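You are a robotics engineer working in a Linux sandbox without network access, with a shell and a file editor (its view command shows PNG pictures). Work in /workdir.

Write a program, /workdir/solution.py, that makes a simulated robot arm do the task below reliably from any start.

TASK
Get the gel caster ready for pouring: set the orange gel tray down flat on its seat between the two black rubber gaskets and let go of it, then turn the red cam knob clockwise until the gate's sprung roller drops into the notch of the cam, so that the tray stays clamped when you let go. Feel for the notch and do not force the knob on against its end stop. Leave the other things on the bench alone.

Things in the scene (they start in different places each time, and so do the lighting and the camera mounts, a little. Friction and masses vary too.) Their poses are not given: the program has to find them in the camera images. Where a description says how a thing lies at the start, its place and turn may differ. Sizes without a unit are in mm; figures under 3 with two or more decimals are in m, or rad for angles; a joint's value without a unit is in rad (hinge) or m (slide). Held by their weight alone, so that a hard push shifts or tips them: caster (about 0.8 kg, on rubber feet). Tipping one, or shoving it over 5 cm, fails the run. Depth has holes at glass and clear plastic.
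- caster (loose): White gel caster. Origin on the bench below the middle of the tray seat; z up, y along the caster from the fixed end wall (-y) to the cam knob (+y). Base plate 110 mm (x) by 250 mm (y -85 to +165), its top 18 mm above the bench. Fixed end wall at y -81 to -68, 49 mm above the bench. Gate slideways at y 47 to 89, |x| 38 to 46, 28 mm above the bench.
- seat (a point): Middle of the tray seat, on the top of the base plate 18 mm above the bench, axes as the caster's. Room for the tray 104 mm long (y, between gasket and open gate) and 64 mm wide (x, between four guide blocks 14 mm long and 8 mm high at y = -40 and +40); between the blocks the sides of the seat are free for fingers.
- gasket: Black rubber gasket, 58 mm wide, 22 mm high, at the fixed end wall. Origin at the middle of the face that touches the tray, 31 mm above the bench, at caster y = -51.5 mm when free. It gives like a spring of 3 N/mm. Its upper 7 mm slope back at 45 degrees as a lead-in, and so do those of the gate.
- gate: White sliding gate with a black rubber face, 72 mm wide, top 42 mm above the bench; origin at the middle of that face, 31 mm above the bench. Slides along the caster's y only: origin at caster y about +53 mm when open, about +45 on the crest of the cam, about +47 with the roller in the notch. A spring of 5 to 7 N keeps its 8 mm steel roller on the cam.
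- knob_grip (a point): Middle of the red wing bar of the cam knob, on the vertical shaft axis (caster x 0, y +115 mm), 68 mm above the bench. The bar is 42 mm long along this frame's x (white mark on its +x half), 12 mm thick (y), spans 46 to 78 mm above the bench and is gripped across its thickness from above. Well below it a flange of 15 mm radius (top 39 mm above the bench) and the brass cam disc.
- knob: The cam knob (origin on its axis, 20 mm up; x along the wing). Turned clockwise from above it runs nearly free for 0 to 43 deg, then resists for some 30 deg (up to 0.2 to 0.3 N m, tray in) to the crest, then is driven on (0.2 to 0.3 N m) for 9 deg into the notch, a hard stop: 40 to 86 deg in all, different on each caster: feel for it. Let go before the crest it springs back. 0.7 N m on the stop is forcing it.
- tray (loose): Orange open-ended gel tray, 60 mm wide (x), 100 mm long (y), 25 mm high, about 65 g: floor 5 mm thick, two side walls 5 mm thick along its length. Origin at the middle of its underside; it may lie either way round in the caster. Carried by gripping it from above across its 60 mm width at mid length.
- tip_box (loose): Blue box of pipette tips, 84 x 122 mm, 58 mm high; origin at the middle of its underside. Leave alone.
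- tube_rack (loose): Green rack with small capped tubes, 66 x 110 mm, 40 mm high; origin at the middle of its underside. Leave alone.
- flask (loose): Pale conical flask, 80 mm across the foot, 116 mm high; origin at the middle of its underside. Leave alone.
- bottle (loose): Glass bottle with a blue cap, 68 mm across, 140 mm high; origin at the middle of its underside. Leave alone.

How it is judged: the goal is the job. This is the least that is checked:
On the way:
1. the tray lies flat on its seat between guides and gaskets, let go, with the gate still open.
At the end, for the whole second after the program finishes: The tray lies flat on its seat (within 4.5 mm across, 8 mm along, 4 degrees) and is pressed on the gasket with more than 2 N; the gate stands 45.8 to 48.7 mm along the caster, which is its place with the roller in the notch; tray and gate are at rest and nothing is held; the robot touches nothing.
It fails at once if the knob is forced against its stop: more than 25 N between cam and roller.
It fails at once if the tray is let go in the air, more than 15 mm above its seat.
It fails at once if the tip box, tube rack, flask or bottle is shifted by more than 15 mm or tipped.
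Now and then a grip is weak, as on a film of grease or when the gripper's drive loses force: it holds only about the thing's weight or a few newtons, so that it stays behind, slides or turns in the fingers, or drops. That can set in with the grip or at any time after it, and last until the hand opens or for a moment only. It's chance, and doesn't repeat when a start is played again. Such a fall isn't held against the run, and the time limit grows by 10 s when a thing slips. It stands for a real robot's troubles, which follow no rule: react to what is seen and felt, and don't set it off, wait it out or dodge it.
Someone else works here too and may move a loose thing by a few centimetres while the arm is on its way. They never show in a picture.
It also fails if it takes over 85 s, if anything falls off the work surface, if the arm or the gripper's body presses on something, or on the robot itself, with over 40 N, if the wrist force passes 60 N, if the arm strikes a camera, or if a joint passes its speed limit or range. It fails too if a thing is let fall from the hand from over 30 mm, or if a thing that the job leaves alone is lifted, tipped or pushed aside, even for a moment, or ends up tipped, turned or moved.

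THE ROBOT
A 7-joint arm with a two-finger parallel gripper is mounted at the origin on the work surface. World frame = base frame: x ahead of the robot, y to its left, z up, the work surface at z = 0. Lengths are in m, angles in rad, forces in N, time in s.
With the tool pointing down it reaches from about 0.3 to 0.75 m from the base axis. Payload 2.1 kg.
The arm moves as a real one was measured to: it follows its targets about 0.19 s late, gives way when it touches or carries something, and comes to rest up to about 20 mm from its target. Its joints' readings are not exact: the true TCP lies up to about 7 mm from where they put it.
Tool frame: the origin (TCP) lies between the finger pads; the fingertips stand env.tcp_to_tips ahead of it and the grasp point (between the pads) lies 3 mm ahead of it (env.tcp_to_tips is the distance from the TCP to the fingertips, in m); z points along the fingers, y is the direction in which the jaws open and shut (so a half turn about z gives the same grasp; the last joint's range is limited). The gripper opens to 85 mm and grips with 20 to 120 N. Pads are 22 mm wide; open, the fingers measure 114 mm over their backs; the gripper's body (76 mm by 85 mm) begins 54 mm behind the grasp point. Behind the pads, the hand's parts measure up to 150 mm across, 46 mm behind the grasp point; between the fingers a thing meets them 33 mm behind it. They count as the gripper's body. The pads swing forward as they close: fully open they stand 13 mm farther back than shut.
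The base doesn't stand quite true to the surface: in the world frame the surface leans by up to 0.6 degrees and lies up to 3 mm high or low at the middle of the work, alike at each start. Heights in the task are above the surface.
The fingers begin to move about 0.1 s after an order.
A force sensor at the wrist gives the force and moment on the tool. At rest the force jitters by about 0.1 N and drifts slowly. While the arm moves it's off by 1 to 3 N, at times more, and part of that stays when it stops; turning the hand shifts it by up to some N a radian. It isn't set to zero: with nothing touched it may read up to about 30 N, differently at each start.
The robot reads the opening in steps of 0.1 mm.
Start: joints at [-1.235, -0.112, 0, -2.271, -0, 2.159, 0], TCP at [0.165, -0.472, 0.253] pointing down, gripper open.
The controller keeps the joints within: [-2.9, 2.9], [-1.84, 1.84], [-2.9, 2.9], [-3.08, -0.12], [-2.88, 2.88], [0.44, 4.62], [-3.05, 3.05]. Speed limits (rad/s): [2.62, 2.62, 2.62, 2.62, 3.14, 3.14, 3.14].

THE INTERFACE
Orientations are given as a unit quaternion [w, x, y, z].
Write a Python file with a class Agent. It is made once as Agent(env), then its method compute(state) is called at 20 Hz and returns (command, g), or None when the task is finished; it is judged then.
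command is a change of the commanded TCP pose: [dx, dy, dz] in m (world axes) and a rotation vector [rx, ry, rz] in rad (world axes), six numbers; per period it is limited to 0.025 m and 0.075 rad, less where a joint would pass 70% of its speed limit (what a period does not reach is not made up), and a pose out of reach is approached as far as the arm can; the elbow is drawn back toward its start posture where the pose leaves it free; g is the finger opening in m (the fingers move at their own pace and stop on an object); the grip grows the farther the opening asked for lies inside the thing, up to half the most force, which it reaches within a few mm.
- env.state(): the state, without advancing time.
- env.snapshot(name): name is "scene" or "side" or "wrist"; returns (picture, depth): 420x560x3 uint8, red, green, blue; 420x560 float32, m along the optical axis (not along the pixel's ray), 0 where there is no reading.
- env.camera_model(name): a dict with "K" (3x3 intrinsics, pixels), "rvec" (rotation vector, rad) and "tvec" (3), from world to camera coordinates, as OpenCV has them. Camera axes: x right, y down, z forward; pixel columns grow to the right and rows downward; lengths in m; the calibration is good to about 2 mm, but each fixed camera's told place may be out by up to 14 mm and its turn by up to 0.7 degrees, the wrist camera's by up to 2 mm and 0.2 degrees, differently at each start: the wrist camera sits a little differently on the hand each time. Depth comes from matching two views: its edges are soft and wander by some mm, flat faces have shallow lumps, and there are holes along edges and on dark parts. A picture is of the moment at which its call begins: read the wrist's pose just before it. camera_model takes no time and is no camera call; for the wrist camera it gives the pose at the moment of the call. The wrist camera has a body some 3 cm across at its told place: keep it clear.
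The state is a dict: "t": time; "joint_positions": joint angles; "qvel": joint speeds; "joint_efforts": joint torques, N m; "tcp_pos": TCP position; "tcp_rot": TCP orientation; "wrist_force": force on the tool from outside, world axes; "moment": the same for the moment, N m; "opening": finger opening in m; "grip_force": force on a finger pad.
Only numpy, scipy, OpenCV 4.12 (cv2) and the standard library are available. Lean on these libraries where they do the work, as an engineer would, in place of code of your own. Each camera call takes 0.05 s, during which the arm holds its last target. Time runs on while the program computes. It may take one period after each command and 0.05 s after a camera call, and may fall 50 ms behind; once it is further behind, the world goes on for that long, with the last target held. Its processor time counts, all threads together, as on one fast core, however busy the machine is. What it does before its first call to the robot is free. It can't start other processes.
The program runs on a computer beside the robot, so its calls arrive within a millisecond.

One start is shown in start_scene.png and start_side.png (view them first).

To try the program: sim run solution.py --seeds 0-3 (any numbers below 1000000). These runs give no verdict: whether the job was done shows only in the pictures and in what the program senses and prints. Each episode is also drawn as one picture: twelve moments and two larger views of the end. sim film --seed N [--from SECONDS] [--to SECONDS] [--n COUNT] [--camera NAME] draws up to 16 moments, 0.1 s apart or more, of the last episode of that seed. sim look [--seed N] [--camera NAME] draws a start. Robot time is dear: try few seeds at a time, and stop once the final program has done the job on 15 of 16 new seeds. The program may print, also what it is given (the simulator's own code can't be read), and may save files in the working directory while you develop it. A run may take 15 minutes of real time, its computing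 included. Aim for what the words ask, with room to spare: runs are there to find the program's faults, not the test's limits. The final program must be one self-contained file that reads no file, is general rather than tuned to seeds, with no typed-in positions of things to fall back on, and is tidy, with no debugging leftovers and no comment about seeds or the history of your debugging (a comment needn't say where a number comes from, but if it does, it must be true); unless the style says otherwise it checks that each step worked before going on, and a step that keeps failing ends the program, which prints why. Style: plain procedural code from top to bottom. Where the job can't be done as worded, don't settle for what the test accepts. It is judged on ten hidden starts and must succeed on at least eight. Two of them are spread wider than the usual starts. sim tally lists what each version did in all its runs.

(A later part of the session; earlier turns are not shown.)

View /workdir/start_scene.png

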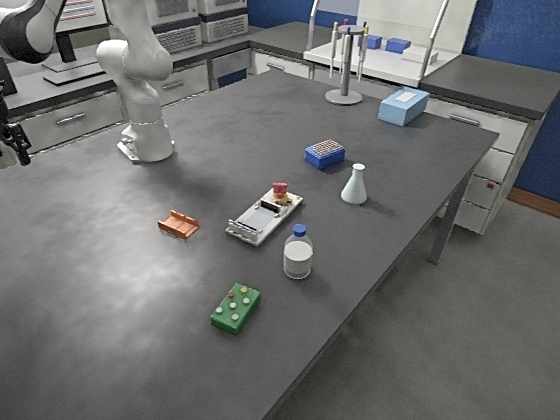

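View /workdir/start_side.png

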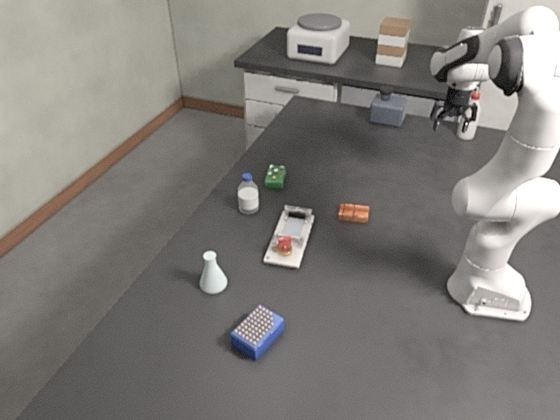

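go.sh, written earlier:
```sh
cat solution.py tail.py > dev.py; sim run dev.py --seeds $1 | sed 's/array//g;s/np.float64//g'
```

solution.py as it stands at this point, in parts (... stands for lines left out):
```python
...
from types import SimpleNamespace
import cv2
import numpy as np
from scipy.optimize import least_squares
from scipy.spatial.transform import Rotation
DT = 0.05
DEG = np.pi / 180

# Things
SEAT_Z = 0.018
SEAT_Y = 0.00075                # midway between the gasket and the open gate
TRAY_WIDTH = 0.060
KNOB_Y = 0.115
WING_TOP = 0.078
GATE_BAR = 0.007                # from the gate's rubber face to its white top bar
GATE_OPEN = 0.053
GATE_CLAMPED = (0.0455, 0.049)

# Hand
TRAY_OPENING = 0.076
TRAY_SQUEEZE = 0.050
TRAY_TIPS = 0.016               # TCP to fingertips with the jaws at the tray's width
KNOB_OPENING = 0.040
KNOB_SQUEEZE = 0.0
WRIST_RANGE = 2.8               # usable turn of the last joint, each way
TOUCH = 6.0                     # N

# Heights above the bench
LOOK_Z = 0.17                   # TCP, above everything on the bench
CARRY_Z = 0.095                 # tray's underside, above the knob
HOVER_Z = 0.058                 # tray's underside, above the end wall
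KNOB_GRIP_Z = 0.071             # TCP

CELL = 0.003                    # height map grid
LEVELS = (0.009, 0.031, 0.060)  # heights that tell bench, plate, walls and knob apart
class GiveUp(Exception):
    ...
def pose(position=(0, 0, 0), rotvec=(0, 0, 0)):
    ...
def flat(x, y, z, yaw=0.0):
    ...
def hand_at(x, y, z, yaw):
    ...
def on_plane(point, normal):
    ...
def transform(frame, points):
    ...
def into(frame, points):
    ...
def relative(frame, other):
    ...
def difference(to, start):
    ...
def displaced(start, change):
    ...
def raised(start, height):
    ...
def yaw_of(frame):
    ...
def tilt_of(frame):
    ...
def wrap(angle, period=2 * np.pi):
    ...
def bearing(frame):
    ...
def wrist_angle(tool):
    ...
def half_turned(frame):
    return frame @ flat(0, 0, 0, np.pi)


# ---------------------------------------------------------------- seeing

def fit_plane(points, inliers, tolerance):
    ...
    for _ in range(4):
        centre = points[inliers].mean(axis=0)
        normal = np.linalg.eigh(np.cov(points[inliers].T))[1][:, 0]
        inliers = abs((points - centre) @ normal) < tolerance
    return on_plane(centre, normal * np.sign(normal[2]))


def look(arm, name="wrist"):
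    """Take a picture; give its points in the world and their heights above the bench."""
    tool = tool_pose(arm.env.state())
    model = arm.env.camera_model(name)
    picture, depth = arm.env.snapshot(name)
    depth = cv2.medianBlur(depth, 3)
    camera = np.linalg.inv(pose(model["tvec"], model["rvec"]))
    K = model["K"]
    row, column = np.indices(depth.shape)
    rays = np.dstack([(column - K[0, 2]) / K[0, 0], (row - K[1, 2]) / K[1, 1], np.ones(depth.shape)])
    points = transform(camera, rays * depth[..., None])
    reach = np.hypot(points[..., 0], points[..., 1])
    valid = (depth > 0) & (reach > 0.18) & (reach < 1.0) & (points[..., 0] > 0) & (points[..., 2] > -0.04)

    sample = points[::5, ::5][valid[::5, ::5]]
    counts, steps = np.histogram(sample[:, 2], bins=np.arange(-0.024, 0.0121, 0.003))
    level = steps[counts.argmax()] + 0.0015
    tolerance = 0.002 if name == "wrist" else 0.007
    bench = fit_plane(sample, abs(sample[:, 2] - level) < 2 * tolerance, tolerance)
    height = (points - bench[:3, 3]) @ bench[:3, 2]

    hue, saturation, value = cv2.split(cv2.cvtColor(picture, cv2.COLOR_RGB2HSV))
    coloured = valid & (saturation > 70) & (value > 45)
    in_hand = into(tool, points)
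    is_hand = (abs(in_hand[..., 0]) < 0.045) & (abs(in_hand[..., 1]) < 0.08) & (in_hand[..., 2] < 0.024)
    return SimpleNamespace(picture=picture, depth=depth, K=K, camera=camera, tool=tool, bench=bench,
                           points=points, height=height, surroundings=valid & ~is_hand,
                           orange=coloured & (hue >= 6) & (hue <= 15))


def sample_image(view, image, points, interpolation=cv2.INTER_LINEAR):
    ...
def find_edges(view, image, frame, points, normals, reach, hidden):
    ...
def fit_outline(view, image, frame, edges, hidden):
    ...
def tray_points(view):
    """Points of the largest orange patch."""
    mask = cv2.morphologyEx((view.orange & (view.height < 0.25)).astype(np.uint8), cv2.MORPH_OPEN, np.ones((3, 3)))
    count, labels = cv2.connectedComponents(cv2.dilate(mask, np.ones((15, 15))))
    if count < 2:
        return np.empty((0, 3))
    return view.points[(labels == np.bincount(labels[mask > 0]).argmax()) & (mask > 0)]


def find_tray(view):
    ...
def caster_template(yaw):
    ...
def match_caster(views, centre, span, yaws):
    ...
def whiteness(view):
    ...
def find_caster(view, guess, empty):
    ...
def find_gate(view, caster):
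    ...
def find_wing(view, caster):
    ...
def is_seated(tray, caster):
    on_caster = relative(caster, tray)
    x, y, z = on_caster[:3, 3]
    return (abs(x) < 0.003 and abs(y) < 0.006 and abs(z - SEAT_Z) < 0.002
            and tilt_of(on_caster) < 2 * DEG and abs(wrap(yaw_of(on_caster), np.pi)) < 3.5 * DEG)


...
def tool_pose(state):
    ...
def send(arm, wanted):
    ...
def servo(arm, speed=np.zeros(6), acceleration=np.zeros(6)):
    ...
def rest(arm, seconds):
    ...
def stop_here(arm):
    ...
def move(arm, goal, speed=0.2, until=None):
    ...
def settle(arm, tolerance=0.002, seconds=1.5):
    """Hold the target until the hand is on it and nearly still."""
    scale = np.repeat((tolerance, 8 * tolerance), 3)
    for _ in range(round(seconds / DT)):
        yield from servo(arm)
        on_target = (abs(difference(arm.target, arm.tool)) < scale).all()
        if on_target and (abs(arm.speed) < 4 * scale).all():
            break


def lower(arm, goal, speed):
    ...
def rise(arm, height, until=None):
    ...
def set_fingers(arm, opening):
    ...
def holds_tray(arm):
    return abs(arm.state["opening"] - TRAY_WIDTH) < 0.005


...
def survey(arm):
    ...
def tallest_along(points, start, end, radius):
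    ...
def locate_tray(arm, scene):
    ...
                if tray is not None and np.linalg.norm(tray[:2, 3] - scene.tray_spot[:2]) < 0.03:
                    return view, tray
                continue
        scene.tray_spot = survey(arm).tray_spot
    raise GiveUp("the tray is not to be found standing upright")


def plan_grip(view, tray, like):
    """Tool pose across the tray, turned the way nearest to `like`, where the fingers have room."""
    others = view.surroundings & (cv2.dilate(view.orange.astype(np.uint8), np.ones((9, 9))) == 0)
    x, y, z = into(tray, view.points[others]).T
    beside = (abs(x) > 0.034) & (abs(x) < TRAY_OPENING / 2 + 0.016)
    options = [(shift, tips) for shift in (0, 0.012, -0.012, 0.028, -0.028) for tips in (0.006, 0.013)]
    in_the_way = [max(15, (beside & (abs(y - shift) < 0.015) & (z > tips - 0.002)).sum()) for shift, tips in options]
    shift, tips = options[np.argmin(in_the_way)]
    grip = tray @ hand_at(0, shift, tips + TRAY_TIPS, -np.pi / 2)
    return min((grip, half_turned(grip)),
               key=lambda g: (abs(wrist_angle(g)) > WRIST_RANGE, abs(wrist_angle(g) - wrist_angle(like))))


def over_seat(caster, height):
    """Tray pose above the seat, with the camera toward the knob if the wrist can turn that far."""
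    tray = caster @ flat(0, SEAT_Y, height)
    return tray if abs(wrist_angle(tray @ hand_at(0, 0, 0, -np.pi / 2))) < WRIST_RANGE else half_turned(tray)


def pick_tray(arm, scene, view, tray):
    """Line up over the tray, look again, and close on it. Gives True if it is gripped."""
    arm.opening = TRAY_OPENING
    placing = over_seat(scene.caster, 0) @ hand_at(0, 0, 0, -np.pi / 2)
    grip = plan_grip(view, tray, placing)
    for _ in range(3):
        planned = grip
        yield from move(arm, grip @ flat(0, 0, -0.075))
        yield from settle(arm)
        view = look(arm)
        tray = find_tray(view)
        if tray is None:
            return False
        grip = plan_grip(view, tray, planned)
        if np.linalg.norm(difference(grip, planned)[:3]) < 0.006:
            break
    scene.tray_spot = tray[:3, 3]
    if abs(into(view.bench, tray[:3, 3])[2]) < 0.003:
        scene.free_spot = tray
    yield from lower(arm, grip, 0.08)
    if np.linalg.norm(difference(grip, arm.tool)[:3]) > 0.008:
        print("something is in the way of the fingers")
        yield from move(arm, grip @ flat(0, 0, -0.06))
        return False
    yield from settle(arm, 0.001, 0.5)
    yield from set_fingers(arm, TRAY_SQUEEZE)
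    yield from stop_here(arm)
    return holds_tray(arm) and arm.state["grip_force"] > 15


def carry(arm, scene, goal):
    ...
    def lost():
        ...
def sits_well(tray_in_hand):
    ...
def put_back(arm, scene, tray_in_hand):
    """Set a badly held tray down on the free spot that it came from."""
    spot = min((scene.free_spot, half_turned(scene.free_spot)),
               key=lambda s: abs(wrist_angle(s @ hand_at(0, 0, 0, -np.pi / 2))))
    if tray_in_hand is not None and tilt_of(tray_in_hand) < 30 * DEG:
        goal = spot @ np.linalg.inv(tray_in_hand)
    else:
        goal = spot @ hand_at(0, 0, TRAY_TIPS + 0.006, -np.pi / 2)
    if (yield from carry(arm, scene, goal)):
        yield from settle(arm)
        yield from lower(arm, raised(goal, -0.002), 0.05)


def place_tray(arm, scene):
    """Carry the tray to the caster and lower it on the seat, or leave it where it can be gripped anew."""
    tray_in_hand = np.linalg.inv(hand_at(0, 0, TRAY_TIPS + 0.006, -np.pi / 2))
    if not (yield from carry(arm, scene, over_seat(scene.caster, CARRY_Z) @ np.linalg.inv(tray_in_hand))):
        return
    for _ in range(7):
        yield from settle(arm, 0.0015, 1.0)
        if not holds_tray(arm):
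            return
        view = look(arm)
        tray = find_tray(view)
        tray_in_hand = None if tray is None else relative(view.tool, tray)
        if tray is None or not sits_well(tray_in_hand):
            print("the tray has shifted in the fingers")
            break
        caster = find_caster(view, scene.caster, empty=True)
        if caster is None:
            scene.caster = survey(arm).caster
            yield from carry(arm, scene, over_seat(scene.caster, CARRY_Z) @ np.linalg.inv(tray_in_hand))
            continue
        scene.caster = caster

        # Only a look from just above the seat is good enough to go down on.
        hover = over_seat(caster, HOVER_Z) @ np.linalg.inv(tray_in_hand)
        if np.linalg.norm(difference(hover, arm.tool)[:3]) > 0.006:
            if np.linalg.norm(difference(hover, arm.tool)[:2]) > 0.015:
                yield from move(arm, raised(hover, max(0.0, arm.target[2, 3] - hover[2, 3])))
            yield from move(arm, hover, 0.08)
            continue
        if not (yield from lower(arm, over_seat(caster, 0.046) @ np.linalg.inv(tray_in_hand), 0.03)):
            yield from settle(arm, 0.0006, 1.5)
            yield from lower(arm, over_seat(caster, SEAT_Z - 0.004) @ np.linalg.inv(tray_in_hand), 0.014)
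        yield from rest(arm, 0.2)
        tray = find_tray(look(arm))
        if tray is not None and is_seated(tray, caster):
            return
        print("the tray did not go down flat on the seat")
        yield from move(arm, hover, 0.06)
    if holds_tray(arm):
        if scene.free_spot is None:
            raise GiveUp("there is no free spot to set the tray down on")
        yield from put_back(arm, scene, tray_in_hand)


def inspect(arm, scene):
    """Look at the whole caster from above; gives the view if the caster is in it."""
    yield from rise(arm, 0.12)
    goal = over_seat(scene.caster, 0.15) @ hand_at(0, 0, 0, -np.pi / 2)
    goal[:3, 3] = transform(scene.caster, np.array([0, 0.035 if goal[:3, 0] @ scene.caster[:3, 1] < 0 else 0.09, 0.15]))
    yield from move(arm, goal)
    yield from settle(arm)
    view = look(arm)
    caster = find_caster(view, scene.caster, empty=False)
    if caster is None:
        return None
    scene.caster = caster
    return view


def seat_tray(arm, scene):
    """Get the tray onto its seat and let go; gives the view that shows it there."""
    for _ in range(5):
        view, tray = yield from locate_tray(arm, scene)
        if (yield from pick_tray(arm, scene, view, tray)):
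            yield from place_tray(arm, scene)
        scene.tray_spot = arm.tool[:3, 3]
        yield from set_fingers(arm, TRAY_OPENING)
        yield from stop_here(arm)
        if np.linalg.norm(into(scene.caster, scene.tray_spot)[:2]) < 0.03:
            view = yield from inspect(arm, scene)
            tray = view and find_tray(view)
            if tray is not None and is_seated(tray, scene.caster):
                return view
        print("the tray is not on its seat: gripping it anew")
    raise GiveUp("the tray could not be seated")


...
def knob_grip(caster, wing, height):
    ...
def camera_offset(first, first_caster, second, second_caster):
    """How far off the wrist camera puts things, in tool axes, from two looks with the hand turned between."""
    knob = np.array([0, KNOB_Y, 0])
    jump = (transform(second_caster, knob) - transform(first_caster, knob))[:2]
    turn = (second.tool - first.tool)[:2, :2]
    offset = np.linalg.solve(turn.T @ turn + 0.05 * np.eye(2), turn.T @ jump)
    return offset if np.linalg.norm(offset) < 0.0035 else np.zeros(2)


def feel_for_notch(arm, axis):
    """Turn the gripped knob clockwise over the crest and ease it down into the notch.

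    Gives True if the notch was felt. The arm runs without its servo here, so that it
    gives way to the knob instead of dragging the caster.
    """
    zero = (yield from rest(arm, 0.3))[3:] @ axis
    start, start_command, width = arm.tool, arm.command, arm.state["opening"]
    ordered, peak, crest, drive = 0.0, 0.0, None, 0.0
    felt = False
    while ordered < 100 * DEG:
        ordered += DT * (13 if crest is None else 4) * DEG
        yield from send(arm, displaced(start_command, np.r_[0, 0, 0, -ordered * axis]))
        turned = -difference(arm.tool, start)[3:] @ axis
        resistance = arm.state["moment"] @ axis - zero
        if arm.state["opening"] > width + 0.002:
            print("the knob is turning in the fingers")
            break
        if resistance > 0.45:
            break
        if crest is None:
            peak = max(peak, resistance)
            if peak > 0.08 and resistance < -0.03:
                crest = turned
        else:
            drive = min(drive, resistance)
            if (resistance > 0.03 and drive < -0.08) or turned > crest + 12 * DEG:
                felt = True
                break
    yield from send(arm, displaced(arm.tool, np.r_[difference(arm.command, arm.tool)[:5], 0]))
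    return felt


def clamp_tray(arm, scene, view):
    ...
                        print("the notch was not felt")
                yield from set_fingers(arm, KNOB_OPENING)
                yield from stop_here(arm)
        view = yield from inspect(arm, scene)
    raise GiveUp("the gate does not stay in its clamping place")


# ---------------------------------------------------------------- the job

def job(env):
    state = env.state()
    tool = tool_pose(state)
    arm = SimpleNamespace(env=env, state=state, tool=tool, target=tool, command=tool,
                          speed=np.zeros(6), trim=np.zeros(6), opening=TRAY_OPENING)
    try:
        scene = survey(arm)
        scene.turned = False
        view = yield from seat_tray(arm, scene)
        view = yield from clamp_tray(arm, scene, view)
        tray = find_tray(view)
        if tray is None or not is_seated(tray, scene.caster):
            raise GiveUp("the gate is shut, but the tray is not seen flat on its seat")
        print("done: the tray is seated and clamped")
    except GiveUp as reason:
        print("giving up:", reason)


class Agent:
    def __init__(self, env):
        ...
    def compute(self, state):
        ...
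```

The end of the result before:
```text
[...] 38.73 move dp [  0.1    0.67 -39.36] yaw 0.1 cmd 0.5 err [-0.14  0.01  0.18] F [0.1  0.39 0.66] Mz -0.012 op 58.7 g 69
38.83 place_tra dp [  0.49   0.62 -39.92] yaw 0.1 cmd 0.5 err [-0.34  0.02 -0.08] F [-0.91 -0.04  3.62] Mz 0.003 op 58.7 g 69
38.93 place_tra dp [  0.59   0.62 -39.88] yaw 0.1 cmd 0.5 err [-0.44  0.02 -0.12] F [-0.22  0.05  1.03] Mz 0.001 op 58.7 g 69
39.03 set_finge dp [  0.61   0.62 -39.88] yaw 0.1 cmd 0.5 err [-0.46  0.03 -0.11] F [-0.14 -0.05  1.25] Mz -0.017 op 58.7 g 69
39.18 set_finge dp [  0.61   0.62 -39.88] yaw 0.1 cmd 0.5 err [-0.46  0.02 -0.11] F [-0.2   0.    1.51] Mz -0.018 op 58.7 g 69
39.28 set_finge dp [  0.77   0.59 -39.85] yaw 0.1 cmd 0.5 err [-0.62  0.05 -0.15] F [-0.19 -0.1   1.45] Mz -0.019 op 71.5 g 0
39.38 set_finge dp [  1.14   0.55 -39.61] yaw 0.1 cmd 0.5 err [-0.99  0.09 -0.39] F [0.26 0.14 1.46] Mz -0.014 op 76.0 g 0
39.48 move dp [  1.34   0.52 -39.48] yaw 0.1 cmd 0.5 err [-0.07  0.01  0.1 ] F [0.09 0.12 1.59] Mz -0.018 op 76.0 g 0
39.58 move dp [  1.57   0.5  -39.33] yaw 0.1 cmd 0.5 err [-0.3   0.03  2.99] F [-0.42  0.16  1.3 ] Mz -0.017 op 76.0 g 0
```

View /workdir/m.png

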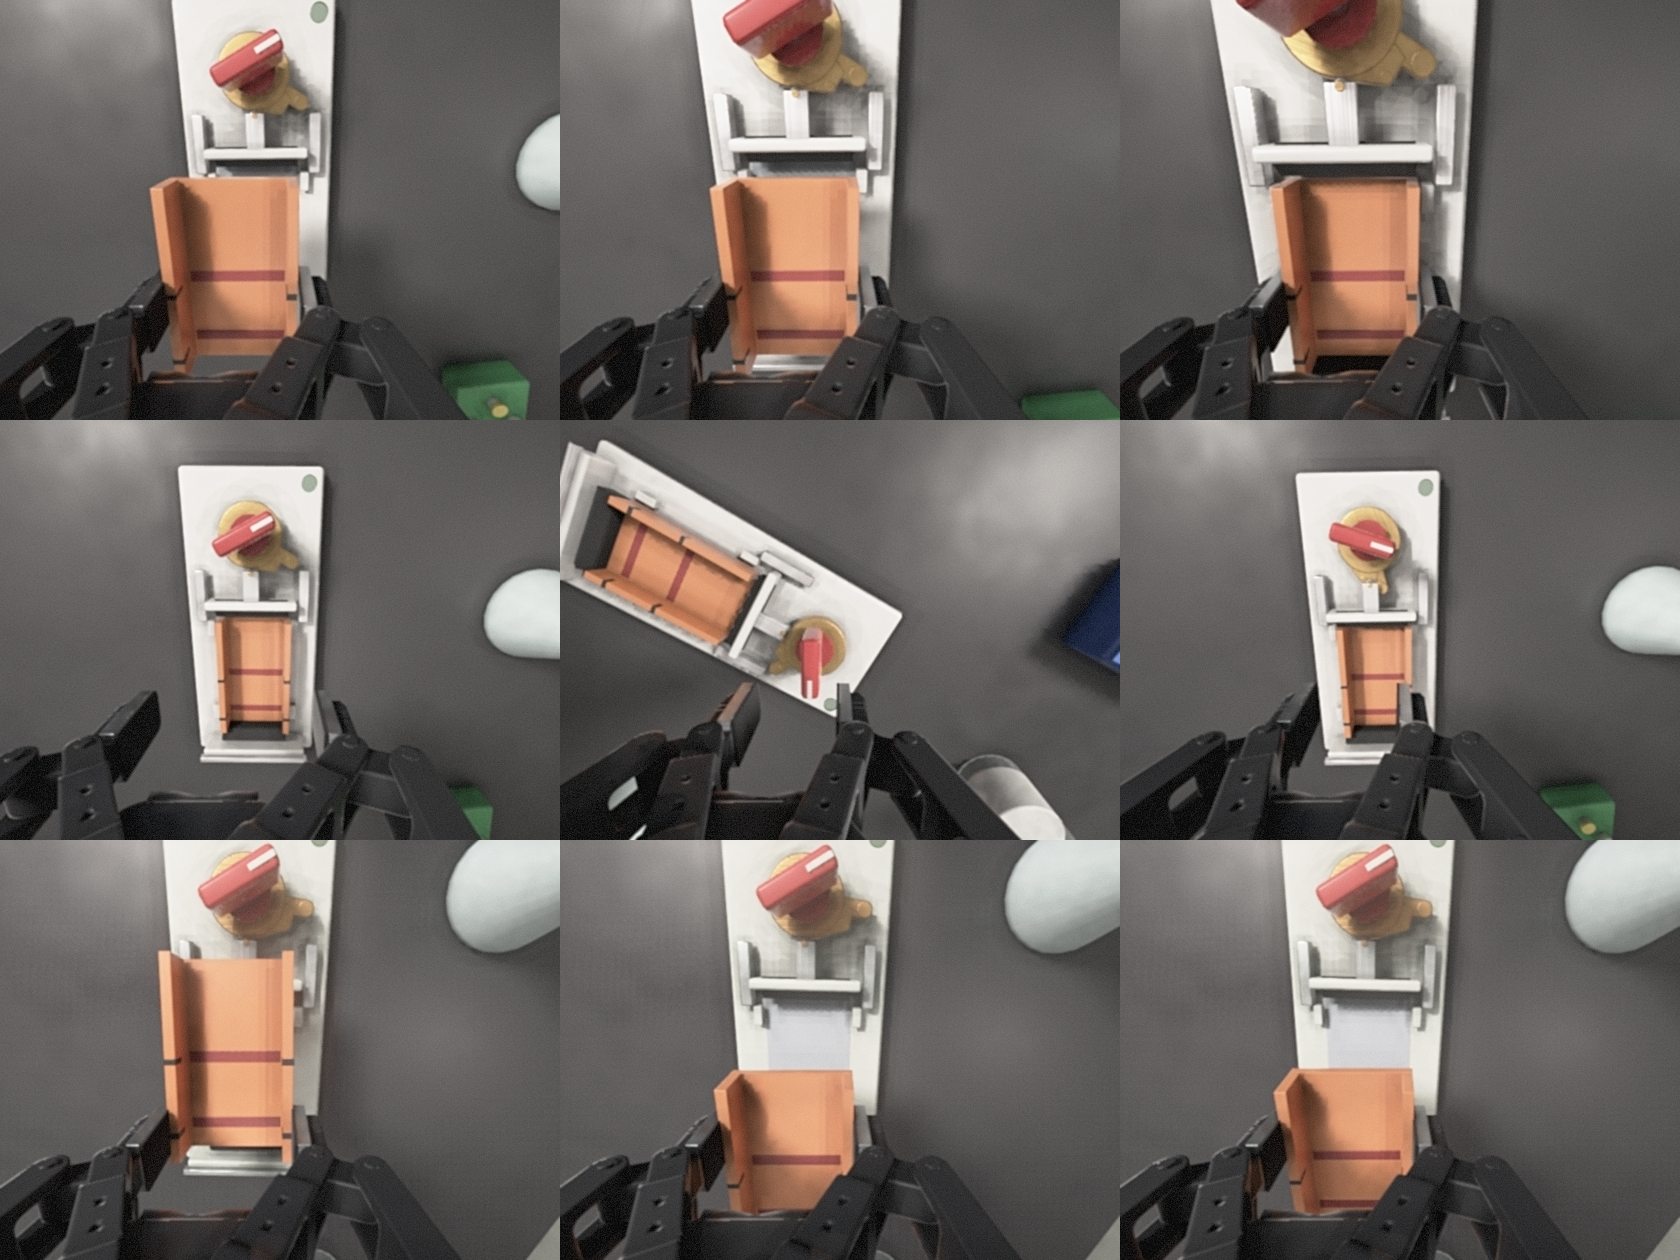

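```bash
cd /workdir; cat > ed.py <<'E'
s=open('solution.py').read()
def rep(a,b):
    global s
    assert s.count(a)==1,(s.count(a),a)
    s=s.replace(a,b)
def between(a,b,new):
    global s
    i=s.index(a);j=s.index(b,i);s=s[:i]+new+s[j:]
def save(): open('solution.py','w').write(s)
E
cat > e1.py <<'E'
exec(open('ed.py').read())
rep("GATE_CLAMPED = (0.0455, 0.049)","GATE_CLAMPED = (0.0458, 0.0492)")
rep("TRAY_OPENING = 0.076","TRAY_OPENING = 0.075")
rep("""(in_hand[..., 2] < 0.024)
""","""(in_hand[..., 2] < 0.024)
    is_hand = grown(is_hand & (depth > 0), 7)
""")
rep('''def look(arm''','''def grown(mask, pixels):
    return cv2.dilate(mask.astype(np.uint8), np.ones((2 * pixels + 1,) * 2)) > 0


def look(arm''')
rep("cv2.connectedComponents(cv2.dilate(mask, np.ones((15, 15))))","cv2.connectedComponents(grown(mask, 7).astype(np.uint8))")
rep("abs(x) < 0.003 and","abs(x) < 0.004 and")
rep("""    scale = np.repeat((tolerance, 8 * tolerance), 3)
""","""    scale = tolerance * np.array([1, 1, 2, 10, 10, 10])
""")
rep("""    return abs(arm.state["opening"] - TRAY_WIDTH) < 0.005""","""    return arm.state["opening"] > TRAY_SQUEEZE + 0.003""")
rep("""    return holds_tray(arm) and arm.state["grip_force"] > 15""","""    return abs(arm.state["opening"] - TRAY_WIDTH) < 0.004 and arm.state["grip_force"] > 15""")
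between("def plan_grip","def over_seat",'''def plan_grip(view, tray, caster):
    """Tool pose across the tray where the fingers have room, with the least turning of the wrist."""
    x, y, z = into(tray, view.points[view.surroundings & ~grown(view.orange, 4)]).T
    beside = (abs(x) > 0.034) & (abs(x) < TRAY_OPENING / 2 + 0.016)
    options = [(shift, tips) for shift in (0, 0.012, -0.012, 0.028, -0.028) for tips in (0.006, 0.013)]
    in_the_way = [(beside & (abs(y - shift) < 0.015) & (z > tips - 0.002)).sum() for shift, tips in options]
    shift, tips = options[np.argmin(np.maximum(in_the_way, 20))]
    grip = tray @ hand_at(0, shift, tips + TRAY_TIPS, -np.pi / 2)
    ends = np.array([wrist_angle(view.tool), wrist_angle(over_seat(caster, 0) @ MID_GRIP)])
    return min((grip, half_turned(grip)),
               key=lambda g: (abs(wrist_angle(g)) > WRIST_RANGE, abs(wrist_angle(g) - ends).sum()))


''')
rep("""    placing = over_seat(scene.caster, 0) @ hand_at(0, 0, 0, -np.pi / 2)
    grip = plan_grip(view, tray, placing)""","""    grip = plan_grip(view, tray, scene.caster)""")
rep("plan_grip(view, tray, planned)","plan_grip(view, tray, scene.caster)")
rep("""    return frame @ flat(0, 0, 0, np.pi)

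""","""    return frame @ flat(0, 0, 0, np.pi)


MID_GRIP = hand_at(0, 0, TRAY_TIPS + 0.006, -np.pi / 2)     # the tool in the tray's frame

""")
rep("wrist_angle(tray @ hand_at(0, 0, 0, -np.pi / 2))","wrist_angle(tray @ MID_GRIP)")
rep("wrist_angle(s @ hand_at(0, 0, 0, -np.pi / 2))","wrist_angle(s @ MID_GRIP)")
rep("spot @ hand_at(0, 0, TRAY_TIPS + 0.006, -np.pi / 2)","spot @ MID_GRIP")
rep("np.linalg.inv(hand_at(0, 0, TRAY_TIPS + 0.006, -np.pi / 2))","np.linalg.inv(MID_GRIP)")
between("def inspect","def seat_tray",'''def inspect(arm, scene):
    """Look at the whole caster from above and note its pose; gives the view."""
    yield from rise(arm, 0.12)
    for _ in range(3):
        goal = over_seat(scene.caster, 0) @ MID_GRIP
        camera_toward_knob = goal[:3, 0] @ scene.caster[:3, 1] < 0
        goal[:3, 3] = transform(scene.caster, np.array([0, 0.035 if camera_toward_knob else 0.075, 0.15]))
        yield from move(arm, goal)
        yield from settle(arm)
        view = look(arm)
        caster = find_caster(view, scene.caster, empty=False)
        if caster is not None:
            scene.caster = caster
            return view
        yield from rise(arm, LOOK_Z)
        scene.caster = survey(arm).caster
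    raise GiveUp("the caster is not to be found")


''')
rep("tray = view and find_tray(view)","tray = find_tray(view)")
rep("offset) < 0.0035","offset) < 0.0045")
between("def feel_for_notch","# ---------------------------------------------------------------- the job",'''def feel_for_notch(arm, axis, free):
    """Turn the gripped knob clockwise over the crest and ease it down into the notch.

    `free` is the force and moment read just before the grip. Gives True if the notch was
    felt. The arm runs without its servo here, so that it gives way instead of dragging the
    caster, and it leans lightly on the knob to keep the caster on its feet.
    """
    start, start_command, width = arm.tool, arm.command, arm.state["opening"]
    ordered = lean = highest = 0.0
    lowest = crest = None
    felt = False
    while ordered < 100 * DEG and not felt:
        ordered += DT * (13 if crest is None else 4) * DEG
        pressing = (arm.state["wrist_force"] - free[:3]) @ axis
        lean = np.clip(lean + DT * 0.001 * (3.0 - pressing), -0.004, 0.008)
        yield from send(arm, displaced(start_command, np.r_[-lean * axis, -ordered * axis]))
        turned = -difference(arm.tool, start)[3:] @ axis
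        resistance = (arm.state["moment"] - free[3:]) @ axis
        if arm.state["opening"] > width + 0.002:
            print("the knob is turning in the fingers")
            break
        if resistance > KNOB_TORQUE_LIMIT:
            break
        if crest is None:
            highest = max(highest, resistance)
            if highest > 0.13 and resistance < 0.25 * highest:
                crest, lowest = turned, resistance
        else:
            lowest = min(lowest, resistance)
            felt = resistance > max(0.06, lowest + 0.12)
            if turned > crest + 16 * DEG:
                break
    # Drop the turn that the arm has not yet made, so that it does not wind up on the stop.
    yield from send(arm, displaced(arm.tool, np.r_[difference(arm.command, arm.tool)[:5], 0]))
    return felt


def turn_knob(arm, scene, view):
    """Line up over the wing bar, look again, grip it, turn it and let go."""
    wing = find_wing(view, scene.caster)
    if wing is None:
        return
    arm.opening = KNOB_OPENING
    yield from move(arm, knob_grip(scene.caster, wing, 0.135))
    yield from settle(arm, 0.001)
    close_view = look(arm)
    caster = find_caster(close_view, scene.caster, empty=False)
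    wing = None if caster is None else find_wing(close_view, caster)
    if wing is None:
        return
    offset = camera_offset(view, scene.caster, close_view, caster)
    scene.caster = caster
    grip = knob_grip(caster, wing, KNOB_GRIP_Z) @ flat(-offset[0], -offset[1], 0)
    if np.linalg.norm(difference(grip, arm.tool)[:2]) > 0.008:
        yield from move(arm, grip @ flat(0, 0, -0.05))
    if (yield from lower(arm, grip, 0.05)):
        print("something is in the way of the fingers")
        return
    yield from settle(arm, 0.0007, 1.2)
    free = yield from rest(arm, 0.25)
    yield from set_fingers(arm, KNOB_SQUEEZE)
    if abs(arm.state["opening"] - WING_THICKNESS) > 0.004:
        print("the wing bar is not between the fingers")
    elif not (yield from feel_for_notch(arm, caster[:3, 2], free)):
        print("the notch was not felt")
    yield from set_fingers(arm, KNOB_OPENING)
    yield from stop_here(arm)


def clamp_tray(arm, scene, view):
    """Turn the knob until the camera shows the gate in its clamping place; gives that view."""
    for _ in range(4):
        yield from turn_knob(arm, scene, view)
        view = yield from inspect(arm, scene)
        gate = find_gate(view, scene.caster)
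        if gate is not None and GATE_CLAMPED[0] < gate < GATE_CLAMPED[1]:
            return view
        print("the gate is not in its clamping place")
    raise GiveUp("the knob could not be brought into its notch")


''')
rep("        scene.turned = False\n","")
rep("WING_TOP = 0.078\n","WING_TOP = 0.078\nWING_THICKNESS = 0.012\n")
rep("TOUCH = 6.0                     # N\n","TOUCH = 6.0                     # N\nKNOB_TORQUE_LIMIT = 0.45        # N m, between the crest's torque and forcing the stop\n")
save()
E
python3 e1.py; sh go.sh 1-4
```

```text
seed 1: ran (37.84 s, 0.64 s of it while the program computed)
  peaks (forces smoothed over 0.04 s; joint_speed as a share of its limit): {'wrist_N': 7.76, 'joint_speed': 0.33}
  printed:
      4.0 #2 find_tray (([ 542.1, -384.3,    4. ,   11.1,    0.8]), 'hand', ([ -2.3,   5.4, 166.3, -82.2,   0.9]))
      5.0 #3 find_tray (([ 543.3, -383.3,    3.6,   11. ,    0.7]), 'hand', ([  0.7,  -2.9,  98.8, -89.5,   0.1]))
      6.4 lower (False, ([-2.1,  1. ,  1.4,  1.1,  1.5,  2.5]))
      7.3 set_fingers (58.7, 69.0)
     11.7 #4 find_tray (([602.1,  81.2,  98.3,  20.2,   0.6]), 'hand', ([ -2.8,   0.5,  21.4, -90.2,   0.3]))
     11.7 #4 find_caster [603.6  77.    3.8  18.5   0.7]
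     12.9 #5 find_tray (([603.9,  78.9,  61.8,  18.4,   0.7]), 'hand', ([ -3. ,   0.5,  21.4, -90.2,   0.2]))
     12.9 #5 find_caster [603.8  77.8   3.7  18.6   0.6]
     13.9 lower (False, ([-1.6, -0. ,  1.3,  2. ,  1. ,  2.5]))
     17.2 lower (True, ([-0.9, -0.2, -3.9, -0.1,  0.8, -0. ]))
     17.4 #6 find_tray (([604.8,  78.7,  21.7,  18.8,   0.6]), 'hand', ([ -2.7,   0.2,  21.4, -90.3,   0.2]))
     17.4 #6 is_seated (np.True_, ([ 1.3,  0.3, 18. ,  0.2,  0. ]))
     17.9 set_fingers (75.0, 0.0)
     19.8 #7 find_caster [605.   76.7   4.3  18.4   0.7]
     19.8 #7 find_tray (([605. ,  77.3,  22.7,  18.5,   0.7]), 'hand', ([ 35.8,  -2.3, 129.3, -89.4,   0.3]))
     19.8 #7 is_seated (np.True_, ([ 0.2,  0.3, 18.3,  0. ,  0.1]))
     19.8 #7 find_wing 29.0
     23.8 #8 find_caster [606.5  79.8   5.   18.4   0.8]
     23.8 #8 find_wing 31.0
     23.8 #8 camera_offset [1.9 0.4]
     25.6 lower (False, ([-0.5,  0.4,  0.8,  2.7,  1. , -1.5]))
     26.3 set_fingers (11.0, 59.4)
     33.3 feel_for_notch True
     33.8 set_fingers (40.0, 0.0)
     36.4 #9 find_caster [604.2  76.5   4.3  18.4   0.6]
     36.4 #9 find_gate 47.9
     36.4 #9 find_tray (([606.1,  75.5,  22.7,  18.3,   0.6]), 'hand', ([ 38. ,   0.9, 132.5, -90.5,   0.4]))
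     36.4 #9 is_seated (np.True_, ([ 1.5, -1.7, 18.4, -0. ,  0.1]))
    done: the tray is seated and clamped
    data/r_177962.pkl
seed 2: ran (84.33 s, 0.42 s of it while the program computed)
  peaks (forces smoothed over 0.04 s; joint_speed as a share of its limit): {'wrist_N': 9.04, 'joint_speed': 0.43}; upsets: ['tray was moved 19 mm at 2.3 s']
  printed:
      4.3 #2 find_tray (([ 581.2, -287.8,    3.5,  -36.7,    0.6]), 'hand', ([ 30.9, -11. , 166.9, -34.5,   0.5]))
      6.3 #3 find_tray (([ 578.9, -287.6,    3.3,  -36.9,    0.4]), 'hand', ([ -0.1,   2.2,  97.1, -90.4,   0.3]))
      7.7 lower (False, ([-0.9,  0.9,  0.9,  1.6,  1. , -0.8]))
      8.6 set_fingers (58.7, 68.8)
     11.9 #4 find_tray (None, 'hand', None)
    the tray has shifted in the fingers
     18.8 lower (False, ([ 0.4, -0.2, -1.6,  0.4,  1.2,  0.1]))
     19.2 set_fingers (75.0, 0.0)
    the tray is not on its seat: gripping it anew
     21.0 #5 find_tray (([ 575.4, -288.9,    3.6,  142.7,    0.4]), 'hand', ([ -2.9,  -0.5, 168.5, -89.6,   0.4]))
     22.2 #6 find_tray (([ 576.5, -287.5,    3.3,  142.7,    0.5]), 'hand', ([  1.7,  -0.9,  95.6, -89.8,   0.3]))
     23.6 lower (False, ([0.9, 0.3, 0.7, 0.3, 1.4, 0.9]))
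     24.1 set_fingers (58.7, 68.3)
     30.0 #7 find_tray (None, 'hand', None)
    the tray has shifted in the fingers
     36.8 lower (False, ([ 0.2, -0.2, -0.8,  0.7,  0.4,  2.8]))
     37.2 set_fingers (75.0, 0.0)
    the tray is not on its seat: gripping it anew
     39.0 #8 find_tray (([ 574. , -287.1,    3.6,  141.5,    0.4]), 'hand', ([ -0.8,  -0.5, 168.2, -89. ,   0.5]))
     40.1 #9 find_tray (([ 575.2, -286.4,    3.3,  142.3,    0.5]), 'hand', ([  0.5,  -0.3,  94.4, -90.9,   0.3]))
     41.6 lower (False, ([ 0.4, -0.5,  0.8,  1.2,  1.2,  2.5]))
     42.1 set_fingers (58.7, 68.6)
     47.9 #10 find_tray (None, 'hand', None)
    the tray has shifted in the fingers
     54.7 lower (False, ([-0.2, -0.1, -1.6,  1.5,  1.8,  2.5]))
     55.0 set_fingers (75.0, 0.0)
    the tray is not on its seat: gripping it anew
     56.9 #11 find_tray (([ 573.3, -286.5,    3.6,  141.9,    0.4]), 'hand', ([ -0.6,   0.3, 168.7, -89.8,   0.4]))
     58.0 #12 find_tray (([ 574.3, -285.3,    3.3,  141.9,    0.5]), 'hand', ([  1. ,  -0.9,  94.5, -89.8,   0.4]))
     59.5 lower (False, ([ 1.1, -0.1,  0.6, -0. ,  1.2,  0.7]))
     60.0 set_fingers (58.7, 68.5)
     65.8 #13 find_tray (None, 'hand', None)
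    the tray has shifted in the fingers
     72.6 lower (False, ([-0.3,  0. , -1.7,  1.3,  1.7,  2.9]))
     72.9 set_fingers (75.0, 0.0)
    the tray is not on its seat: gripping it anew
     74.8 #14 find_tray (([ 572.6, -285.4,    3.6,  141.4,    0.5]), 'hand', ([ -0.4,   0.4, 168.7, -89.7,   0.6]))
     75.9 #15 find_tray (([ 573.6, -284.1,    3.3,  141.4,    0.5]), 'hand', ([  1.1,  -0.8,  94.9, -89.8,   0.3]))
     77.4 lower (False, ([-0. ,  0.2,  0.8,  0.4,  1.2,  0.7]))
     78.0 set_fingers (58.7, 68.6)
    data/r_178667.pkl
seed 3: ran (42.41 s, 0.71 s of it while the program computed)
  peaks (forces smoothed over 0.04 s; joint_speed as a share of its limit): {'wrist_N': 10.14, 'joint_speed': 0.35}; upsets: ['tray was moved 25 mm at 1.3 s']
  printed:
      2.7 #2 find_tray (([ 391.9, -250.8,    2. ,  -48.5,    0.5]), 'hand', ([-16. ,   7. , 167.4, -22.4,   0.6]))
      4.9 #3 find_tray (([ 391.6, -250.4,    1.7,  -48.7,    0.3]), 'hand', ([ -0.2,   0.5,  96.5, -90.5,   0.3]))
      6.4 lower (False, ([-0.4,  0.5,  2.6, -0.3, -1. , -1.4]))
      7.2 set_fingers (58.7, 67.9)
     11.2 #4 find_tray (([435.7,  31.8,  97.3,   0.3,   0.5]), 'hand', ([ -0.8,  -0.9,  22.1, -90.1,   0.2]))
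     11.2 #4 find_caster [437.9  26.5   2.    3.7   0.5]
     12.3 #5 find_tray (([438. ,  28.3,  58.8,   3.4,   0.5]), 'hand', ([ -0.9,  -0.9,  22.1, -90.1,   0.2]))
     12.3 #5 find_caster [438.2  27.1   1.8   3.8   0.4]
     13.3 lower (False, ([-1.3, -0. ,  1.5, -0.4, -2.2, -2.2]))
     16.0 lower (True, ([  1.5,  -0.4, -11.8,  -2.3,   0.7,   2.6]))
     16.2 #6 find_tray (([437.1,  27.7,  26. ,   3.7,   0.3]), 'hand', ([ -0.1,  -1. ,  22.1, -90.2,   0.2]))
     16.2 #6 is_seated (np.False_, ([-1. ,  0.4, 24.2, -0.1,  0.1]))
    the tray did not go down flat on the seat
     17.9 #7 find_tray (([438.6,  28.4,  61. ,   3.8,   0.4]), 'hand', ([ -0.9,  -0.9,  22.1, -90.2,   0.3]))
     17.9 #7 find_caster [438.2  27.3   1.8   3.8   0.4]
     18.8 lower (False, ([ 3.3,  0. , -1.8, -1. , -6.4, -0.1]))
     22.0 lower (True, ([-0.5, -0. , -4. , -0. ,  0.7,  0.3]))
     22.2 #8 find_tray (([439. ,  27.1,  19.8,   3.8,   0.4]), 'hand', ([  0.2,  -1. ,  22.1, -90.2,   0.3]))
     22.2 #8 is_seated (np.True_, ([ 0.9, -0.4, 18. ,  0. ,  0.1]))
     22.6 set_fingers (75.0, 0.0)
     24.4 #9 find_caster [438.6  26.    2.5   3.9   0.5]
     24.4 #9 find_tray (([438.3,  25.8,  20.8,   3.6,   0.5]), 'hand', ([ 36.3,  -0.8, 131. , -89.7,   0.1]))
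     24.4 #9 is_seated (np.True_, ([-0.2, -0.3, 18.3, -0.3,  0.1]))
     24.4 #9 find_wing 32.3
     28.8 #10 find_caster [438.6  28.6   3.2   3.8   0.7]
     28.8 #10 find_wing 30.5
     28.8 #10 camera_offset [ 1.4 -0.5]
     30.6 lower (False, ([-0.4, -0. ,  1.3,  0.6, -0.5,  0.3]))
     31.3 set_fingers (11.0, 59.7)
     37.8 feel_for_notch True
     38.3 set_fingers (40.0, 0.0)
     40.9 #11 find_caster [438.6  25.5   2.6   3.7   0.5]
     40.9 #11 find_gate 47.4
     40.9 #11 find_tray (([438.9,  23.5,  20.9,   3.8,   0.5]), 'hand', ([ 39.2,  -1.8, 132.9, -90.5,   0.4]))
     40.9 #11 is_seated (np.True_, ([ 0.3, -2.1, 18.3,  0.1,  0.1]))
    done: the tray is seated and clamped
    data/r_178032.pkl
seed 4: ran (37.83 s, 0.68 s of it while the program computed)
  peaks (forces smoothed over 0.04 s; joint_speed as a share of its limit): {'wrist_N': 7.57, 'joint_speed': 0.4}
  printed:
      4.7 #2 find_tray (([ 571.3, -205.4,    1.2,   42.9,    0.7]), 'hand', ([   1.6,   -1.6,  169. , -113.8,    0.8]))
      6.0 #3 find_tray (([ 573. , -204.2,    1.1,   43. ,    0.8]), 'hand', ([  1.8,  -3.1,  97.5, -89.4,   0.1]))
      7.4 lower (False, ([-1.9,  0.4,  1.7, -0.5,  1.3,  1.1]))
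      8.3 set_fingers (58.8, 68.7)
     12.3 #4 find_tray (([504.9, 123.8, 104.4, -20.2,   0.4]), 'hand', ([ -1.7,  -0.8,  21.3, -90.4,   0.3]))
     12.3 #4 find_caster [512.2 119.7   0.4 -16.4   0.5]
     14.3 #5 find_tray (([513.6, 120.9,  57.4, -16.4,   0.6]), 'hand', ([ -1.9,  -0.8,  21.3, -90.4,   0.3]))
     14.3 #5 find_caster [512.6 120.5   0.3 -16.3   0.5]
     15.3 lower (False, ([ 3.5,  0.9, -1.4,  0.3, -0.4,  0.7]))
     18.1 lower (True, ([-0.5, -0.2, -4.1, -0.3,  0.6, -0.2]))
     18.3 #6 find_tray (([513.3, 120.8,  18.5, -16.1,   0.5]), 'hand', ([ -1.2,  -1. ,  21.3, -90.5,   0.3]))
     18.3 #6 is_seated (np.True_, ([ 0.8,  0.4, 18.2,  0.2,  0. ]))
     18.7 set_fingers (75.0, 0.0)
     20.4 #7 find_caster [513.1 119.    1.  -16.2   0.6]
     20.4 #7 find_tray (([513.5, 118.6,  19.4, -16.5,   0.5]), 'hand', ([ 35.5,  -1.1, 131.1, -89.2,   0.2]))
     20.4 #7 is_seated (np.True_, ([ 0.7, -0.3, 18.3, -0.3,  0.1]))
     20.4 #7 find_wing 29.0
     24.2 #8 find_caster [513.8 120.9   1.9 -16.3   0.8]
     24.2 #8 find_wing 25.9
     24.2 #8 camera_offset [ 1.1 -0.3]
     26.0 lower (False, ([-0.6, -0.2,  0.7, -0.6,  1.3,  1.9]))
     26.7 set_fingers (11.2, 59.9)
     32.7 feel_for_notch True
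     33.1 set_fingers (40.0, 0.0)
     36.3 #9 find_caster [512.6 119.    1.  -16.4   0.5]
     36.3 #9 find_gate 47.3
     36.3 #9 find_tray (([512.2, 113. ,  19.4, -16.3,   0.5]), 'hand', ([ 42.5,  -2.9, 133.7, -90.6,   0.5]))
     36.3 #9 is_seated (np.False_, ([ 1.4, -6. , 18.3,  0.1,  0.1]))
    giving up: the gate is shut, but the tray is not seen flat on its seat
    data/r_177951.pkl
seed 1 drawn, picture: /workdir/pics/film_12_1.png
seed 2 drawn, picture: /workdir/pics/film_12_2.png
seed 3 drawn, picture: /workdir/pics/film_12_3.png
seed 4 drawn, picture: /workdir/pics/film_12_4.png
4 run
```

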